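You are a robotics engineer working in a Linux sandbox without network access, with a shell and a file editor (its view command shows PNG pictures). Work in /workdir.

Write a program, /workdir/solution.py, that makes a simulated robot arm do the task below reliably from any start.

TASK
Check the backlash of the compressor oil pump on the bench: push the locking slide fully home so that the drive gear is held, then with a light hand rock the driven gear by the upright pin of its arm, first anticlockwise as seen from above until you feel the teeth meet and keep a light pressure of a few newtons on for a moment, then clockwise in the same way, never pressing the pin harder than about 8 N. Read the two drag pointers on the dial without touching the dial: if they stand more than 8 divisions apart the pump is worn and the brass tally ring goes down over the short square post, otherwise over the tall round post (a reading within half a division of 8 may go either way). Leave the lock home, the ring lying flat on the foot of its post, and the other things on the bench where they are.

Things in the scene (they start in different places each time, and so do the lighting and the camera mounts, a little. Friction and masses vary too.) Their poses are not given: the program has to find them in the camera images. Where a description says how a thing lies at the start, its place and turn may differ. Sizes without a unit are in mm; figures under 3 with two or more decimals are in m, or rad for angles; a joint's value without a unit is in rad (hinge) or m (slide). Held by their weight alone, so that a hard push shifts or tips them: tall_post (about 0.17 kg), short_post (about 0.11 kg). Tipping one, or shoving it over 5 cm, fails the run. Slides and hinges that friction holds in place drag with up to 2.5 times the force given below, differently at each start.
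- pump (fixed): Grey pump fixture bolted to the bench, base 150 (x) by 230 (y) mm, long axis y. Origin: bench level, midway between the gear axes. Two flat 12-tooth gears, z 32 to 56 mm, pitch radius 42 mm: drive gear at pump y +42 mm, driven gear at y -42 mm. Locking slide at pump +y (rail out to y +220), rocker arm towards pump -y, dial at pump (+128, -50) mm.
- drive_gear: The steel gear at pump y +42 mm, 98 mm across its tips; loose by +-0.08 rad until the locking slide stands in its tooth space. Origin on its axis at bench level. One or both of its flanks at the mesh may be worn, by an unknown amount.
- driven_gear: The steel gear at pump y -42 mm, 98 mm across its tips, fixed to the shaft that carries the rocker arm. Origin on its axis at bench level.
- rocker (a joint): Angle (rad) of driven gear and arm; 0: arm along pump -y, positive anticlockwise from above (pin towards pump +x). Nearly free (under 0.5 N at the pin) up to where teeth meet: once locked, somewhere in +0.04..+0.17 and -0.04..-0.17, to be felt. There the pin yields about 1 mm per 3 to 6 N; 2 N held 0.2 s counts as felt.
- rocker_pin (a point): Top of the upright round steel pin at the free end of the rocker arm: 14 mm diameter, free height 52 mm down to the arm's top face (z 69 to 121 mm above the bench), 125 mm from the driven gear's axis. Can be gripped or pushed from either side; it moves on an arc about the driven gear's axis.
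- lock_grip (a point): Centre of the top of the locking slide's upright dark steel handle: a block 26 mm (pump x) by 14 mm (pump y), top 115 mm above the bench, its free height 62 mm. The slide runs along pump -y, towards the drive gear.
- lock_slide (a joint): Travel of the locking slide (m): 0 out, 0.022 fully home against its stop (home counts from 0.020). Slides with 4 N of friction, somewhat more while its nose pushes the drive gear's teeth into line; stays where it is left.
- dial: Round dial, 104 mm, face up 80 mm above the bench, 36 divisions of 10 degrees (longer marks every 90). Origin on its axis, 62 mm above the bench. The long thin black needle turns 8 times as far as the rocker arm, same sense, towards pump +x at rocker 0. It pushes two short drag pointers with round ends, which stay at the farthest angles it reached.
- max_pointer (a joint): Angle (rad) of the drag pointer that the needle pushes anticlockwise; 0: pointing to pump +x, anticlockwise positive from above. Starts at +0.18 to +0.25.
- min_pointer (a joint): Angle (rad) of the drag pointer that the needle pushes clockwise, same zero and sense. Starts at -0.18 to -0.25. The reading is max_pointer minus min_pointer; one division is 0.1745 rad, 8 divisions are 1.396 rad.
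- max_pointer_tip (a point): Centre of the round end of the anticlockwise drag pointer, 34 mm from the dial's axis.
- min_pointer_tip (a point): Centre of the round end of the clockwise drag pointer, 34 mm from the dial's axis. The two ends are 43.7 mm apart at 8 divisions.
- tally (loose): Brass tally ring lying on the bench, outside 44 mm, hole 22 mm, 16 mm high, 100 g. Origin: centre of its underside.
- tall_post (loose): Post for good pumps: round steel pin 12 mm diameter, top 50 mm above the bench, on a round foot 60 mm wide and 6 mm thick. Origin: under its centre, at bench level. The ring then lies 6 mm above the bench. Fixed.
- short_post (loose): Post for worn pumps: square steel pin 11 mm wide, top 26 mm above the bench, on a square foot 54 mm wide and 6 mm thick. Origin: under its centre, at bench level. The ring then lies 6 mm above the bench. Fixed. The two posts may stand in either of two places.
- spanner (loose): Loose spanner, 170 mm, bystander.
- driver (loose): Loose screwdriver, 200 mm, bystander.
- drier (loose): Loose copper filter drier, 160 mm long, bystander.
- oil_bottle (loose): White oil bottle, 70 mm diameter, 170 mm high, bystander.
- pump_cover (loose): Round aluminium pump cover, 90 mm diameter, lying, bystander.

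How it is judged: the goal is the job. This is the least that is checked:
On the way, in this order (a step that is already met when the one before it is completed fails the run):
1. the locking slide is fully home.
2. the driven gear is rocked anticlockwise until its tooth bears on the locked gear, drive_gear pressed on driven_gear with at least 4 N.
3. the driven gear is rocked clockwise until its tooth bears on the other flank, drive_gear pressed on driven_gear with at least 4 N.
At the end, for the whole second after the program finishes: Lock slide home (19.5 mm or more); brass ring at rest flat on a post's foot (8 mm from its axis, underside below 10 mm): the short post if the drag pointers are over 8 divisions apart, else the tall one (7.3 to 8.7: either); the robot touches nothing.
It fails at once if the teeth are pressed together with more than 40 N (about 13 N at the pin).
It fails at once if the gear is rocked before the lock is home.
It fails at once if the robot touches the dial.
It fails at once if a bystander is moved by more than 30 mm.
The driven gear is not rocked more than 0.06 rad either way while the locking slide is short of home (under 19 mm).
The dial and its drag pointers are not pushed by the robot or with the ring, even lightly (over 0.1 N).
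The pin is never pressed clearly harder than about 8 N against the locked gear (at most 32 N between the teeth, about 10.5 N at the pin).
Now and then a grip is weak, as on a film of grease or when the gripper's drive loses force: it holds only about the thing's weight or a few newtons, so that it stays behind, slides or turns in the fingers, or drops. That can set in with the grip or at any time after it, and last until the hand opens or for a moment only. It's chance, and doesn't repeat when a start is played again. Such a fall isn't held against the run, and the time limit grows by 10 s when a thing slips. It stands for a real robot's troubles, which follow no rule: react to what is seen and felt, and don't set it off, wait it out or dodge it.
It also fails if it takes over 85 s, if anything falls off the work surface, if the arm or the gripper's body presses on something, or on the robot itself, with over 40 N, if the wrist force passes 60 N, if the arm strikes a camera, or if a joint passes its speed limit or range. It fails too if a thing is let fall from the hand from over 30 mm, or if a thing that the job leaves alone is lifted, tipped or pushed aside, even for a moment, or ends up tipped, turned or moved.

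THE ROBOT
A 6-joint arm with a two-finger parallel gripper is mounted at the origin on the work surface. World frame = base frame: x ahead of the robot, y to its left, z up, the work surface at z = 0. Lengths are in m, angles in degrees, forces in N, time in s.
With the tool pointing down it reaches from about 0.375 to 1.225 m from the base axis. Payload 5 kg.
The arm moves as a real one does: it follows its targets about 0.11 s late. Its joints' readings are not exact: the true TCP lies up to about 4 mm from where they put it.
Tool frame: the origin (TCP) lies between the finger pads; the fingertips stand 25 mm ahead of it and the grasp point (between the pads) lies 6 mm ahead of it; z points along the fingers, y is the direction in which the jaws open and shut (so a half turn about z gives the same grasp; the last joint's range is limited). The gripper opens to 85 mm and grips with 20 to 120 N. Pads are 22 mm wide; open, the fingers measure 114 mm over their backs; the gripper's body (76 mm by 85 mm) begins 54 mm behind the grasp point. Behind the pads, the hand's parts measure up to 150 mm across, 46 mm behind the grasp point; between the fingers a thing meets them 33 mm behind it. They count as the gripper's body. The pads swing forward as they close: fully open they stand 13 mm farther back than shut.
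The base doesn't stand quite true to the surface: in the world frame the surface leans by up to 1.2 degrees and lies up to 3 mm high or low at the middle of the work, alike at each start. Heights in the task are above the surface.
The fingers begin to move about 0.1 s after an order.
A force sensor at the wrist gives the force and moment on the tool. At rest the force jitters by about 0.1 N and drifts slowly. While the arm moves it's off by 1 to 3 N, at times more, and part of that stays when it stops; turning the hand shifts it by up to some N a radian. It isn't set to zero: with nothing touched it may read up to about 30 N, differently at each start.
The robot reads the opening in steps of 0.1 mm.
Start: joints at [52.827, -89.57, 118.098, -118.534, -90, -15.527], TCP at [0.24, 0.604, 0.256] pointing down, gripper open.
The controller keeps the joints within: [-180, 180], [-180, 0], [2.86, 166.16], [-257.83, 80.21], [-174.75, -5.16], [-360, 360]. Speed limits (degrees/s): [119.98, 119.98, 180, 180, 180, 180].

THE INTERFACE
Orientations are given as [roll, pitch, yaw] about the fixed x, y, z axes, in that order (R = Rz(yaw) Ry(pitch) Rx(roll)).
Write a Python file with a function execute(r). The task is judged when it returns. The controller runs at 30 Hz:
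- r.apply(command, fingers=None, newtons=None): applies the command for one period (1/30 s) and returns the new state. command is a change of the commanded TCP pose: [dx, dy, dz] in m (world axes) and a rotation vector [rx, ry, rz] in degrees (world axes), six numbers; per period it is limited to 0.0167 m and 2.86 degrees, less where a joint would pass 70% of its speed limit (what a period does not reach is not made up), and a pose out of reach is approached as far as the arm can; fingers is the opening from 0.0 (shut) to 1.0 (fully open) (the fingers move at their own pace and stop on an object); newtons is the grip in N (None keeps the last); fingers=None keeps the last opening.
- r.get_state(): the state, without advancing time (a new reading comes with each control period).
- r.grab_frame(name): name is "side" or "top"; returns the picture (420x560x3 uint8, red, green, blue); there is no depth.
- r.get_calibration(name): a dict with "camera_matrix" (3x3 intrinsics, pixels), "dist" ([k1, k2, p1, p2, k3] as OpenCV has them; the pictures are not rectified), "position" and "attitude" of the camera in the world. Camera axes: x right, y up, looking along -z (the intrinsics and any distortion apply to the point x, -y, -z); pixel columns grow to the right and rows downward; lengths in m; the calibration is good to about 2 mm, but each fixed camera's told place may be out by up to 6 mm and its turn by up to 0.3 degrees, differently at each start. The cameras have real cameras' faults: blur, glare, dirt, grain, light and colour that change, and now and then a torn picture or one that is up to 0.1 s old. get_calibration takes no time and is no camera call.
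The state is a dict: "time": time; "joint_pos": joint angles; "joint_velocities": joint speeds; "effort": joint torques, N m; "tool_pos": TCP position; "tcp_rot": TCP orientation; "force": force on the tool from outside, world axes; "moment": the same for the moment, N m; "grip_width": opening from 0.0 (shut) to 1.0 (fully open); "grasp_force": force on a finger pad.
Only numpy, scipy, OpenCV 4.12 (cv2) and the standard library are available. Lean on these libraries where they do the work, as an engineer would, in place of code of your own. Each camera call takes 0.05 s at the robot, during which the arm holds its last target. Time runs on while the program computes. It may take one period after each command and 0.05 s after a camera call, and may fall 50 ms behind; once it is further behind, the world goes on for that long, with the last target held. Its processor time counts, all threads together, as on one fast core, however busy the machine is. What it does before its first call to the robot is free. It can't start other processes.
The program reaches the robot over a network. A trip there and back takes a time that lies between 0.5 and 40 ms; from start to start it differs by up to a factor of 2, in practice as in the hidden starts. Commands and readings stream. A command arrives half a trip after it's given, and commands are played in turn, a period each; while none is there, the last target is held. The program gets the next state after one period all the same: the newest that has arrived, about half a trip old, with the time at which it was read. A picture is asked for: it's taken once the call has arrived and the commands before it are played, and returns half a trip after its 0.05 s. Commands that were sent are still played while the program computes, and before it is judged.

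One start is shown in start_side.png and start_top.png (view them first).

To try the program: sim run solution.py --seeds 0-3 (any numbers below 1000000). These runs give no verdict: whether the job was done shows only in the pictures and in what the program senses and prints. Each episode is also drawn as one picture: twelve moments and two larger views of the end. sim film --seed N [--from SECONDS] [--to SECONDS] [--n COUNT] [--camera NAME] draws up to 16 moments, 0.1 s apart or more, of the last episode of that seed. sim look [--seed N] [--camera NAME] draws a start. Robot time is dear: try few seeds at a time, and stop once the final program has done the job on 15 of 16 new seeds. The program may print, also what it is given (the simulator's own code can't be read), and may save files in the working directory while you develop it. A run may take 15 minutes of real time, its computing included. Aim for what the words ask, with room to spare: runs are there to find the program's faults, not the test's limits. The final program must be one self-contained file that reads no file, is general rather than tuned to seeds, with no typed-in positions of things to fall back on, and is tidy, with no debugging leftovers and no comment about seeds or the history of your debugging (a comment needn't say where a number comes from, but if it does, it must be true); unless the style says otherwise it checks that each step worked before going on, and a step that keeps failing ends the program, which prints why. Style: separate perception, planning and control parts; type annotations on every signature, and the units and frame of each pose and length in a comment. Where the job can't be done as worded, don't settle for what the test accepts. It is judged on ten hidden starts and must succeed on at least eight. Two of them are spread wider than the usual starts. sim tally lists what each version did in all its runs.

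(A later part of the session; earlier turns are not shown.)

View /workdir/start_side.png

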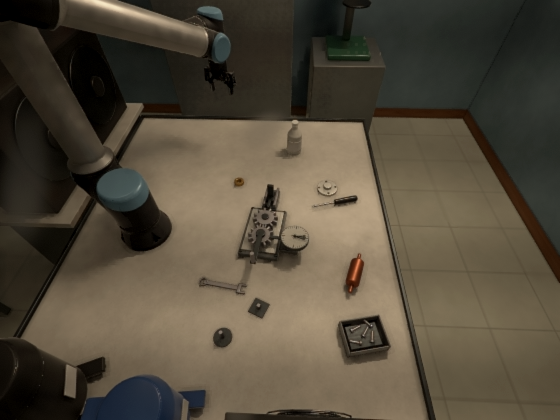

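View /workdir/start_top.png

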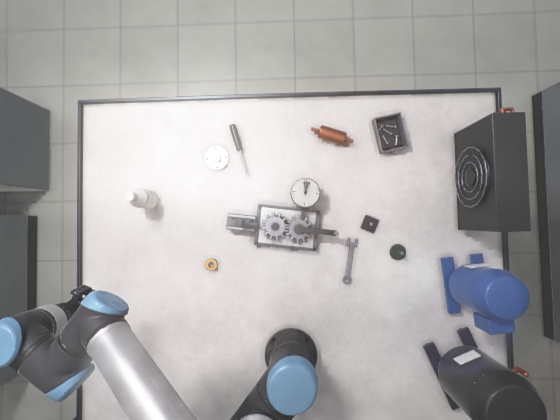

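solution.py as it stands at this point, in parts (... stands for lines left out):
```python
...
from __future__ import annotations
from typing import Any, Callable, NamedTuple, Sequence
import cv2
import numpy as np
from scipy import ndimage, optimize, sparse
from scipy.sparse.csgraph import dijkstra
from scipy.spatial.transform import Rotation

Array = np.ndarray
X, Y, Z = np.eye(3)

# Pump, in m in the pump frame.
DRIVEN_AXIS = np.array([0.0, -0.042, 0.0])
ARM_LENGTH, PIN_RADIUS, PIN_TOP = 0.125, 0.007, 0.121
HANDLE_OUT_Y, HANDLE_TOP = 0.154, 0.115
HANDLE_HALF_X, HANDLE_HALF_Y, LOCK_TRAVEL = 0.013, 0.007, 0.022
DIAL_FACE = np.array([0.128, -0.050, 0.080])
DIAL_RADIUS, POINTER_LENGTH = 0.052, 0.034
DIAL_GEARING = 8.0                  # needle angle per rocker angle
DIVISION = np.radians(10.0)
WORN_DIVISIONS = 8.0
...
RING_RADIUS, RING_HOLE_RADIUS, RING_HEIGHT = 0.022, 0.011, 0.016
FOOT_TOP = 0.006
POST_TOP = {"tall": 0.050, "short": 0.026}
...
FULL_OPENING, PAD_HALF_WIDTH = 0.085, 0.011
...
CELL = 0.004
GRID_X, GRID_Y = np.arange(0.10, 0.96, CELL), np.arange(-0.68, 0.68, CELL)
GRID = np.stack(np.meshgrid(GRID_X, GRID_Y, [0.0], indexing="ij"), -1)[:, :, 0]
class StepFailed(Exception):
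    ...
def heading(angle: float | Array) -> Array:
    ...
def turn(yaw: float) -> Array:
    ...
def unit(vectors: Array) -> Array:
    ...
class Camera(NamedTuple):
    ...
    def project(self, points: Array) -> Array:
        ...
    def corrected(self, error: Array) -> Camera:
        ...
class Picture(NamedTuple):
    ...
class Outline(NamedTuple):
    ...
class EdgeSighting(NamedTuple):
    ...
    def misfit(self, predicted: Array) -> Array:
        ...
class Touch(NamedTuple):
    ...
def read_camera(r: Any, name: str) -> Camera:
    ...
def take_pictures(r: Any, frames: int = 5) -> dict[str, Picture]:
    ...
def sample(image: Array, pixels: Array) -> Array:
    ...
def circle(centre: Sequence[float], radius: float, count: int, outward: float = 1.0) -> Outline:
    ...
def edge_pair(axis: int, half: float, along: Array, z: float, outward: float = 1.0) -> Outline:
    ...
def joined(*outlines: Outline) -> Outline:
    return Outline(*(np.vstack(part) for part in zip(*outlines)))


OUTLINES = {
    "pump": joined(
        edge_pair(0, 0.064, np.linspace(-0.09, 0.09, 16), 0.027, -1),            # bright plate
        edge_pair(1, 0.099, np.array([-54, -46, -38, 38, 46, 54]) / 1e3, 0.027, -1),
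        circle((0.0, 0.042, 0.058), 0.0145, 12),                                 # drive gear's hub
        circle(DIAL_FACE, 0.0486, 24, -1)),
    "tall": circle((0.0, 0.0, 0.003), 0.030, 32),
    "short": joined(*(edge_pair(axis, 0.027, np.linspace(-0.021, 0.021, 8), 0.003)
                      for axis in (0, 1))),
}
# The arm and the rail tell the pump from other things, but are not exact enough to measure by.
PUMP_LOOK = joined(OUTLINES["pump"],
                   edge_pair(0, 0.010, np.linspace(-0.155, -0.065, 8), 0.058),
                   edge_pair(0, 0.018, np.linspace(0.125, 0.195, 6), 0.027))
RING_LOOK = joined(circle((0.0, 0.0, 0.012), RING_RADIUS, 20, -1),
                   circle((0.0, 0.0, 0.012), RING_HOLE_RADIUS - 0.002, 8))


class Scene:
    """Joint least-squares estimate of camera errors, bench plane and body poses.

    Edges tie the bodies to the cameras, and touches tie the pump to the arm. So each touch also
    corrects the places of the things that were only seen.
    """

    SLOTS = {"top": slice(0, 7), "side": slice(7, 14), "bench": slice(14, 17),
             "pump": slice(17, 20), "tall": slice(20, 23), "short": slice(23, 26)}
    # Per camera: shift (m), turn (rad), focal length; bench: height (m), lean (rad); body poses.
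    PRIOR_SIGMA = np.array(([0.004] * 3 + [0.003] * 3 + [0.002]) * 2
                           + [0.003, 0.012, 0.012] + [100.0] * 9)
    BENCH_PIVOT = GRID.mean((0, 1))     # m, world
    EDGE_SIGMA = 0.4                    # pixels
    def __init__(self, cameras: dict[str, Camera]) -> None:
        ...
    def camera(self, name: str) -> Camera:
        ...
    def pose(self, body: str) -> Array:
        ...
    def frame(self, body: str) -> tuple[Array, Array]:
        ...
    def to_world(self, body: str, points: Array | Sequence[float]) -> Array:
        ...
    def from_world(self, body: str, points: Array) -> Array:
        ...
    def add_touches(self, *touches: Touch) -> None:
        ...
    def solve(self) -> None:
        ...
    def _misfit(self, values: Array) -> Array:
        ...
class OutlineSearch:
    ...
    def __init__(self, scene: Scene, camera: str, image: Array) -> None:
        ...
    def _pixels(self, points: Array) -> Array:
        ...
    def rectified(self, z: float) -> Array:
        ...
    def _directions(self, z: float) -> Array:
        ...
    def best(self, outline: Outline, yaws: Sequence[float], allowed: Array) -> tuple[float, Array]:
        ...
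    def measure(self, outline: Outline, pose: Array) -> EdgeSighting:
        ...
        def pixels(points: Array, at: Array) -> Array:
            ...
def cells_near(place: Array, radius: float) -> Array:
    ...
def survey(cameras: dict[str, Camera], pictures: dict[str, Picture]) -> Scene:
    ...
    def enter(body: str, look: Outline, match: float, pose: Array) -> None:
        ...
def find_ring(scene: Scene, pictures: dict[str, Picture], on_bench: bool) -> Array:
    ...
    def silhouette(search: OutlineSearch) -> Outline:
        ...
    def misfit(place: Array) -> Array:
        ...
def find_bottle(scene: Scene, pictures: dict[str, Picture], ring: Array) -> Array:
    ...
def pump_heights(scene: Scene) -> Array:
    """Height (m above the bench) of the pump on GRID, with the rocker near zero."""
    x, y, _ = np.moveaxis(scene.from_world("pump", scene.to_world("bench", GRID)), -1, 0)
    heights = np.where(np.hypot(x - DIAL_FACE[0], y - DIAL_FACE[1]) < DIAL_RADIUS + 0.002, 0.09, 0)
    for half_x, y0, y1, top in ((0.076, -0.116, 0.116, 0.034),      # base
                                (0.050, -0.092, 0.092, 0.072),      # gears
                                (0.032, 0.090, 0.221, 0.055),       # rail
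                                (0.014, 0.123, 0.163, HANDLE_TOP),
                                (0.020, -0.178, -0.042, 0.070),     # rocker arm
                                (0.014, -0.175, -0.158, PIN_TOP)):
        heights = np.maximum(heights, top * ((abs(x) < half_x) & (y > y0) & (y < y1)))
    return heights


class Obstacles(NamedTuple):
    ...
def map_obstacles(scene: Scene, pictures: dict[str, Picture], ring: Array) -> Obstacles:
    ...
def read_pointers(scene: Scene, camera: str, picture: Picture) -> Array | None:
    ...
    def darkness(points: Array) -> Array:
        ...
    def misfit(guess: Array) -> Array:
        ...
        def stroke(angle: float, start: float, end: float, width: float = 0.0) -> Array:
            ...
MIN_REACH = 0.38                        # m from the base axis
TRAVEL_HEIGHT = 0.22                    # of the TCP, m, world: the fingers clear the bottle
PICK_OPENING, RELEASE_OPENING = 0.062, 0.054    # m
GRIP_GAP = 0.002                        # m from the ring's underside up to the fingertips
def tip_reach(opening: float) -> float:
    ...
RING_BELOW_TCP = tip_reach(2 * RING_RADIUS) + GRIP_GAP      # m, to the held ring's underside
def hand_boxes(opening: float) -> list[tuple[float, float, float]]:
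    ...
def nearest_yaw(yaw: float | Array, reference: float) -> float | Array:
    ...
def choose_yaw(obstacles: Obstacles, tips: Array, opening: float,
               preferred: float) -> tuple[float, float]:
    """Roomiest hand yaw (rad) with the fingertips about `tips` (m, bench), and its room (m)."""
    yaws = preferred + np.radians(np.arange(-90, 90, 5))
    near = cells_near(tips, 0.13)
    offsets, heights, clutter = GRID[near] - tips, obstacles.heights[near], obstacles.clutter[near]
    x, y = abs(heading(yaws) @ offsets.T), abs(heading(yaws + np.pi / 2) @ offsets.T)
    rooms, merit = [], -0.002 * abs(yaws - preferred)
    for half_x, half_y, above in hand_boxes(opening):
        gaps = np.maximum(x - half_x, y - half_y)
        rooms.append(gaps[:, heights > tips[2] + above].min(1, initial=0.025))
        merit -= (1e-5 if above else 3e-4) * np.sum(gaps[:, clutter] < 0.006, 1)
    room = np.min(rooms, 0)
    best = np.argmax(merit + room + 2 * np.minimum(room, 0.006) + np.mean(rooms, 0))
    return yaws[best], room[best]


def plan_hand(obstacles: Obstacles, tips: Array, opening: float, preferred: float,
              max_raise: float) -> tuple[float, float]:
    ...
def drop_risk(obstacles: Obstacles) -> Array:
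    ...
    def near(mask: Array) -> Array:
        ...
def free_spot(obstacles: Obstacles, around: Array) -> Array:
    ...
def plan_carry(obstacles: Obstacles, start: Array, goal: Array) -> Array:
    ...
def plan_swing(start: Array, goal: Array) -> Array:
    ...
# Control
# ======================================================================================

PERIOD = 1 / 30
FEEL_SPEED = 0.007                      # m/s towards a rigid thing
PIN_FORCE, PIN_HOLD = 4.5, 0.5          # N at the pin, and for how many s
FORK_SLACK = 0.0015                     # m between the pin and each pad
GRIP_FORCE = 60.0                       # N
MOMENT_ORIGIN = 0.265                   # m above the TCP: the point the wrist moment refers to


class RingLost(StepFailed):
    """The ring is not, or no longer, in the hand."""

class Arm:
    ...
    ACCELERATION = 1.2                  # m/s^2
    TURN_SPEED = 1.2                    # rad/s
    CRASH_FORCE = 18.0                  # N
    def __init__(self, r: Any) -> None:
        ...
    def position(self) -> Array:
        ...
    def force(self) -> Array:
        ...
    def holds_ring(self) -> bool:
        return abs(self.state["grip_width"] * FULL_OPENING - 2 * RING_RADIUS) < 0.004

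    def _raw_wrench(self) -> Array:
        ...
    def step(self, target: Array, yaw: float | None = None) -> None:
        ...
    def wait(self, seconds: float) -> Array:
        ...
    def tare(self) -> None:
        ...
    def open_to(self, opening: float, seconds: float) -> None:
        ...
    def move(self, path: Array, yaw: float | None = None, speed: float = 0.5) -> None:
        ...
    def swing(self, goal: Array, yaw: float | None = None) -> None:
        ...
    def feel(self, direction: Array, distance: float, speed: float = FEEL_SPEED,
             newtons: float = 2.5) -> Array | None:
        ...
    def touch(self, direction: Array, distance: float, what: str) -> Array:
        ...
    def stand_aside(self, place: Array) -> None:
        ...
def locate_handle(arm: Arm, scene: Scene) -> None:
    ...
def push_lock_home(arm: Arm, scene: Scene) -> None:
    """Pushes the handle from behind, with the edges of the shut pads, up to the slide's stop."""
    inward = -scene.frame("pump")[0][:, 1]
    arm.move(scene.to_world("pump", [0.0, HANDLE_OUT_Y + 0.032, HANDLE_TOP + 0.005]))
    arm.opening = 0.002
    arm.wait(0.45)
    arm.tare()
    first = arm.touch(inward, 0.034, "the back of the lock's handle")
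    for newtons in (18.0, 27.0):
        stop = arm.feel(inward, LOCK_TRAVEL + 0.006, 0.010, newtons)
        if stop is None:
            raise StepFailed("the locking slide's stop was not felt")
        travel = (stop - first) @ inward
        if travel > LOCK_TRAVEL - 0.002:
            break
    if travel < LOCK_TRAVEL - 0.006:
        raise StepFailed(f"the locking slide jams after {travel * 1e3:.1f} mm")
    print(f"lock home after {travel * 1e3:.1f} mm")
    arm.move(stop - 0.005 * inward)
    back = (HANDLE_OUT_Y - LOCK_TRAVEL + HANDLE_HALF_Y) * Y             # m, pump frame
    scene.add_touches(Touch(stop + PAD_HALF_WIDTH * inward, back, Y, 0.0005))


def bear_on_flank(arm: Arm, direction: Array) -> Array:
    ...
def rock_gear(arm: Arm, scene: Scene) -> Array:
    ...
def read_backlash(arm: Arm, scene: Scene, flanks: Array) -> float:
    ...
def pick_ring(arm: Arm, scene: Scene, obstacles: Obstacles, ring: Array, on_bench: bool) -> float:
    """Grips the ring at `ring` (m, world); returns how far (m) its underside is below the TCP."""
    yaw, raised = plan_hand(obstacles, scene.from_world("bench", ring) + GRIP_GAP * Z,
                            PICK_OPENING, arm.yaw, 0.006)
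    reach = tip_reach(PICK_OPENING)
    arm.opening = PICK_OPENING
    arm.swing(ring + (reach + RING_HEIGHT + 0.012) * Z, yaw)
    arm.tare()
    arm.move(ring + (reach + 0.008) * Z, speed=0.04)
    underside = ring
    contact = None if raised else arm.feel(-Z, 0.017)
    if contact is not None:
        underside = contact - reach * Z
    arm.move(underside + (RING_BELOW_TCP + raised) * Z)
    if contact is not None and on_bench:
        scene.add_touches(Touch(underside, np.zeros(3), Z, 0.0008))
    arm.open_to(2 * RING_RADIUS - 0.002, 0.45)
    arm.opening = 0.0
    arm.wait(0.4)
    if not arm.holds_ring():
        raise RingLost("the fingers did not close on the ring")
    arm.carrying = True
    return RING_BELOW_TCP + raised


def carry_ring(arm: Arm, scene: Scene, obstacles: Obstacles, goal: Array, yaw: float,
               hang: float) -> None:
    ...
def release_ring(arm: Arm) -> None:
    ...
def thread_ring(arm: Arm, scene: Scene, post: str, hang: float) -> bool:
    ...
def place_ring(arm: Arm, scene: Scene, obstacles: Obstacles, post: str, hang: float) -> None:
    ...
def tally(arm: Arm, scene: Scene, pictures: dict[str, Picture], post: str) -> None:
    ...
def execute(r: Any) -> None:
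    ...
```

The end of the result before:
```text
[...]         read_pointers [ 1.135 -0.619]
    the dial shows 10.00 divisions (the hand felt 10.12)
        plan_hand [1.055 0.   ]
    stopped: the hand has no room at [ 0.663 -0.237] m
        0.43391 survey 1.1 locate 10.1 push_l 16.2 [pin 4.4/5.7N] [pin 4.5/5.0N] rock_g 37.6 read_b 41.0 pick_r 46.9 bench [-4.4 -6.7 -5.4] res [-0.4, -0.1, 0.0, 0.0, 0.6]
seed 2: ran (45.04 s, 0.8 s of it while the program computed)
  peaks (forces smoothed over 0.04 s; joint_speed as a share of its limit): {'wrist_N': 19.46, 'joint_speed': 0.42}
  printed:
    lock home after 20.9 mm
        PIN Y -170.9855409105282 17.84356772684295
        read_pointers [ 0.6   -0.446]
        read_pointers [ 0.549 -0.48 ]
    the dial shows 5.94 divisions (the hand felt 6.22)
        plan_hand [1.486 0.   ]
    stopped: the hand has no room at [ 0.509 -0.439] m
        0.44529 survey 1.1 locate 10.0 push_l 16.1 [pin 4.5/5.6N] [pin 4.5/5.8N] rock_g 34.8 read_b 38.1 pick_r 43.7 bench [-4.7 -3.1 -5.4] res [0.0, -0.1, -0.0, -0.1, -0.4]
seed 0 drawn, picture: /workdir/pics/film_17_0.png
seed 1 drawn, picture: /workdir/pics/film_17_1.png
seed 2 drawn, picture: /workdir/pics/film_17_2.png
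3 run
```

```bash
cd /workdir; cat > pk.py <<'E'
import pickle,sys,numpy as np
from scipy import ndimage
for k in sys.argv[1:]:
    L=pickle.load(open(f'data/r_{k}.pkl','rb'))['L'];F=np.array([l['force'] for l in L]);F-=F[0];n=np.linalg.norm(F,axis=1);print(k)
    for s, in ndimage.find_objects(ndimage.label(n>5)[0]):
        i=s.start+n[s].argmax();l=L[i];print('  t%.1f'%l['time'],s.stop-s.start,F[i].round(1),l['tool_pos'].round(4),round(l['grip_width']*85,1),round(l['grasp_force']))
E
python3 pk.py 0.45159 0.43391 0.44529
```

View /workdir/pics/film_17_1.png

```text
0.45159
  t6.5 3 [-7.2  0.5 13.5] [0.4498 0.1894 0.1336] 4.0 7
  t10.2 4 [-11.2  -1.   10.9] [0.4608 0.191  0.1116] 60.1 5
  t16.0 78 [-6.7 32.1  8.8] [0.4441 0.1879 0.1142] 2.0 16
  t22.8 4 [-4.7  1.5  3.7] [ 0.506  -0.1234  0.1183] 17.1 2
  t23.7 23 [-5.3  1.1  4. ] [ 0.506  -0.1234  0.1183] 17.1 2
  t45.5 4 [-8.3 -3.3 17.9] [0.4388 0.3391 0.0124] 61.9 9
  t46.3 10 [-7.6 -2.8 28.7] [0.4389 0.3391 0.0181] 41.4 49
0.43391
  t5.8 3 [-7.1  0.2 13.7] [0.3912 0.2356 0.1327] 4.0 7
  t9.9 3 [-8.5 -3.5  9.6] [0.4029 0.2426 0.1108] 60.1 5
  t13.6 3 [-2.7  5.6  2.2] [0.3797 0.2483 0.1129] 2.0 3
  t16.0 73 [-20.3  29.   18. ] [0.3897 0.2312 0.113 ] 2.0 18
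  t23.9 1 [-4.1 -0.2  2.9] [ 0.567  -0.032   0.1197] 17.1 2
  t24.2 8 [-4.3 -0.3  3.1] [ 0.567  -0.032   0.1197] 17.1 2
  t28.4 17 [ 4.5  2.3 -2.3] [ 0.5408 -0.0475  0.1199] 17.1 2
  t45.9 4 [-9.9 -3.5 21. ] [0.4853 0.2926 0.0134] 61.9 10
  t46.6 10 [-7.8 -2.3 31.2] [0.4854 0.2927 0.0191] 41.3 49
0.44529
  t6.4 4 [-5.4 -0.4 10.7] [0.5789 0.1896 0.1349] 4.0 5
  t9.8 2 [-6.6  0.9  6. ] [0.5874 0.1881 0.113 ] 60.1 3
  t16.0 72 [ 2.5 21.7  0.7] [0.5696 0.1852 0.1154] 2.0 11
  t22.2 17 [-4.4  0.   3.4] [ 0.5262 -0.1288  0.1194] 17.1 2
  t24.6 1 [ 3.9 -1.5 -2.9] [ 0.5067 -0.1255  0.1194] 17.1 2
  t25.6 18 [ 4.4 -1.6 -3.5] [ 0.5065 -0.1255  0.1194] 17.1 2
  t42.7 3 [-6.4 -2.4 13.7] [0.4774 0.3185 0.013 ] 61.9 7
  t43.4 11 [-1.9 -0.1 15.2] [0.4777 0.3186 0.0189] 41.7 59
```

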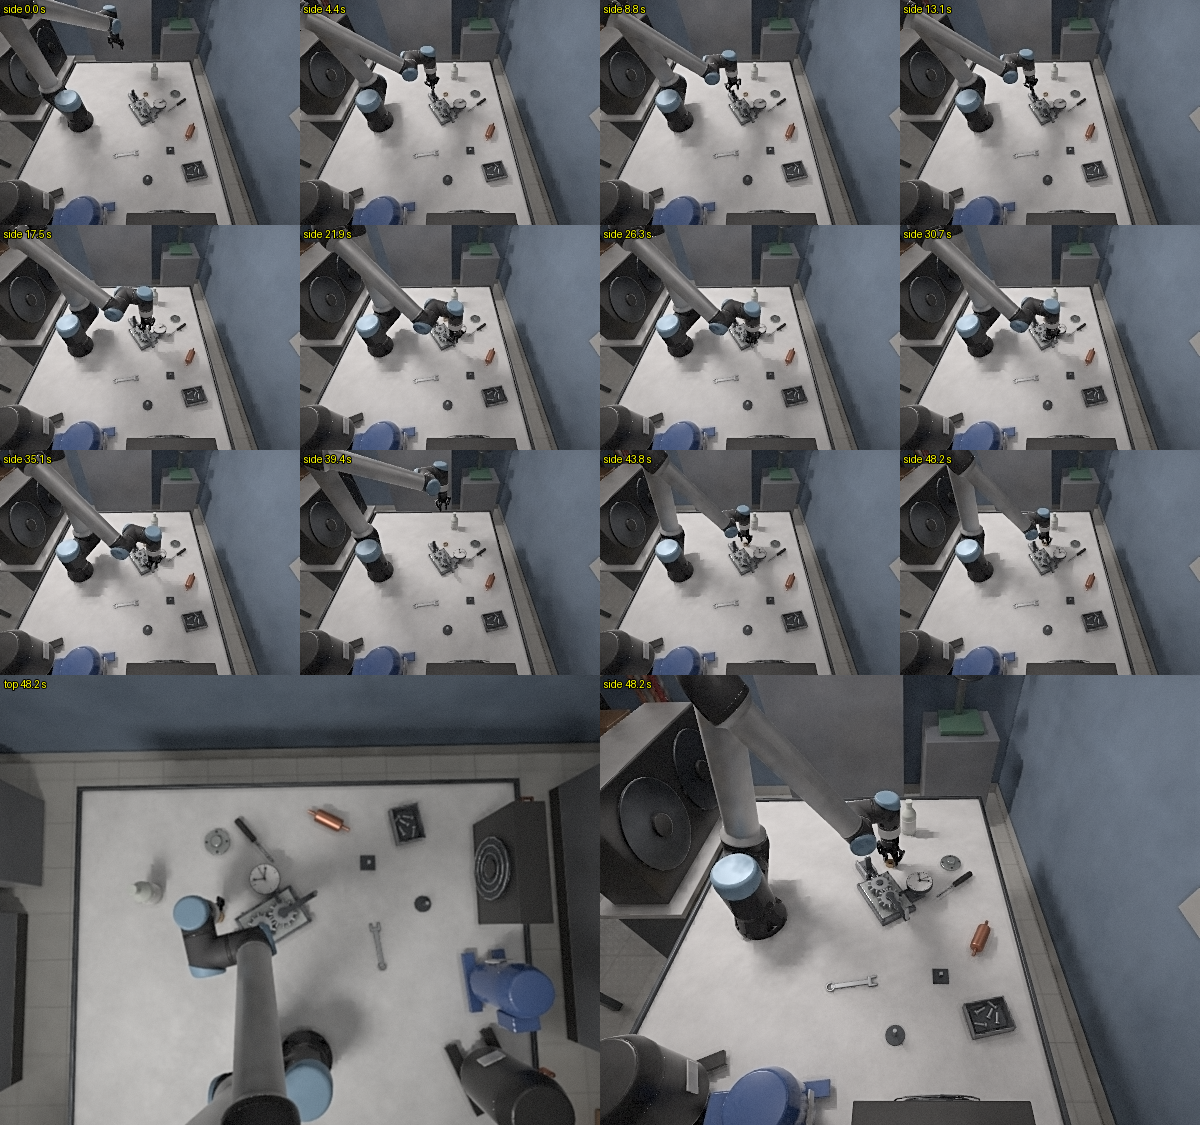

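```bash
cd /workdir; cat > ed.py <<'E'
def ed(f,*pairs):
    s=open('parts/'+f).read()
    for a,b in zip(pairs[::2],pairs[1::2]):
        assert s.count(a)==1,(a,s.count(a));s=s.replace(a,b)
    open('parts/'+f,'w').write(s)
E
python3 - <<'E'
from ed import ed
ed('a_head.py',"0.154, 0.115","0.158, 0.115")
ed('b_perc.py',"(0.014, 0.123, 0.163, HANDLE_TOP),","(0.014, 0.126, 0.146, HANDLE_TOP),  # handle, at home","[0.003, 0.012, 0.012]","[0.005, 0.012, 0.012]")
ed('c_plan.py',"near = cells_near(tips, 0.13)","near = cells_near(tips, 0.13) & ~cells_near(tips, RING_RADIUS)")
ed('d_ctl.py',"GRIP_FORCE = 60.0","GRIP_FORCE = 45.0","2 * RING_RADIUS) < 0.004","2 * RING_RADIUS) < 0.006",
"""        if travel > LOCK_TRAVEL - 0.002:
            break
    if travel < LOCK_TRAVEL - 0.006:""","""        if travel > LOCK_TRAVEL - 0.0035:       # the slide may start a little way in
            break
    if travel < LOCK_TRAVEL - 0.007:""","(18.0, 27.0)","(17.0, 26.0)","HANDLE_OUT_Y + 0.032","HANDLE_OUT_Y + 0.031",
"""    arm.wait(0.4)
    if not arm.holds""","""    for _ in range(12):     # the pads swing forward as they squeeze: give way upwards
        arm.step(arm.target + 1.5e-5 * max(arm.force[2], 0.0) * Z)
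    if not arm.holds""")
E
cat parts/[abcd]_*.py > solution.py; cat solution.py parts/log.py > dev.py; sim run dev.py --seeds 8-11
```

```text
seed 8: ran (77.0 s, 0.75 s of it while the program computed)
  peaks (forces smoothed over 0.04 s; joint_speed as a share of its limit): {'wrist_N': 24.13, 'joint_speed': 0.43}
  printed:
    lock home after 21.8 mm
        read_pointers [ 0.783 -0.599]
        read_pointers [ 0.761 -0.593]
    the dial shows 7.84 divisions (the hand felt 8.16)
        plan_hand [1.41 0.  ]
        plan_hand [1.235 0.   ]
        thread_ring False
        plan_hand [1.235 0.   ]
    the ring is not on the tall post but at [ 0.602 -0.485 -0.003] m
        plan_hand [1.235 0.   ]
        plan_hand [1.235 0.   ]
        thread_ring True
    the ring lies on the tall post, [-1.   0.2  6.8] mm from its seat
        0.46589 survey 1.1 locate 10.3 push_l 15.7 [pin 4.5/5.9N] [pin 4.4/5.7N] rock_g 27.6 read_b 30.8 pick_r 36.6 carry_ 40.8 carry_ 52.1 place_ 57.1 pick_r 65.9 carry_ 67.2 place_ 72.7 bench [-5.4 -2.8 -4.6] res [0.1, -0.1, 0.1, 0.0, -0.4]
seed 9: ran (52.87 s, 0.7 s of it while the program computed)
  peaks (forces smoothed over 0.04 s; joint_speed as a share of its limit): {'wrist_N': 22.61, 'joint_speed': 0.44}
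  printed:
    lock home after 22.2 mm
        read_pointers [ 1.188 -0.82 ]
        read_pointers [ 1.148 -0.808]
    the dial shows 11.36 divisions (the hand felt 11.48)
        plan_hand [1.23 0.  ]
        plan_hand [1.753 0.   ]
        thread_ring True
    the ring lies on the short post, [ 0.2 -1.8  3.4] mm from its seat
        0.44423 survey 1.1 locate 11.1 push_l 17.3 [pin 4.6/6.0N] [pin 4.5/5.5N] rock_g 31.6 read_b 34.8 pick_r 40.4 carry_ 44.1 place_ 48.5 bench [-4.1 -3.4 -4.1] res [0.1, -0.0, -0.1, -0.1, -0.5]
seed 10: ran (53.28 s, 0.67 s of it while the program computed)
  peaks (forces smoothed over 0.04 s; joint_speed as a share of its limit): {'wrist_N': 21.17, 'joint_speed': 0.43}
  printed:
    lock home after 20.2 mm
        read_pointers [ 1.018 -0.777]
        read_pointers [ 0.986 -0.814]
    the dial shows 10.30 divisions (the hand felt 10.50)
        plan_hand [1.874 0.   ]
        plan_hand [1.524 0.   ]
        thread_ring True
    the ring lies on the short post, [-3.3 -0.4  3.5] mm from its seat
        0.47062 survey 1.1 locate 11.3 push_l 17.4 [pin 4.5/5.7N] [pin 4.4/5.2N] rock_g 31.1 read_b 34.3 pick_r 39.9 carry_ 44.2 place_ 49.1 bench [-3.6 -8.4 -6.7] res [-0.1, -0.2, -0.0, 0.1, -0.1]
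seed 11: ran (53.94 s, 0.71 s of it while the program computed)
  peaks (forces smoothed over 0.04 s; joint_speed as a share of its limit): {'wrist_N': 32.62, 'joint_speed': 0.48}
  printed:
    lock home after 17.9 mm
        read_pointers [ 0.495 -0.49 ]
        read_pointers [ 0.468 -0.503]
    the dial shows 5.61 divisions (the hand felt 5.85)
        plan_hand [0.324 0.   ]
        plan_hand [0.586 0.   ]
        thread_ring True
    the ring lies on the tall post, [ 0.5 -0.4  4.8] mm from its seat
        0.44078 survey 1.2 locate 11.7 push_l 17.8 [pin 4.5/5.8N] [pin 4.4/5.6N] rock_g 28.1 read_b 31.2 pick_r 37.0 carry_ 43.8 place_ 49.7 bench [-4.  -6.4 -9. ] res [-0.0, 0.2, 0.0, -0.2, -0.2]
seed 8 drawn, picture: /workdir/pics/film_21_8.png
seed 9 drawn, picture: /workdir/pics/film_21_9.png
seed 10 drawn, picture: /workdir/pics/film_21_10.png
seed 11 drawn, picture: /workdir/pics/film_21_11.png
4 run
```

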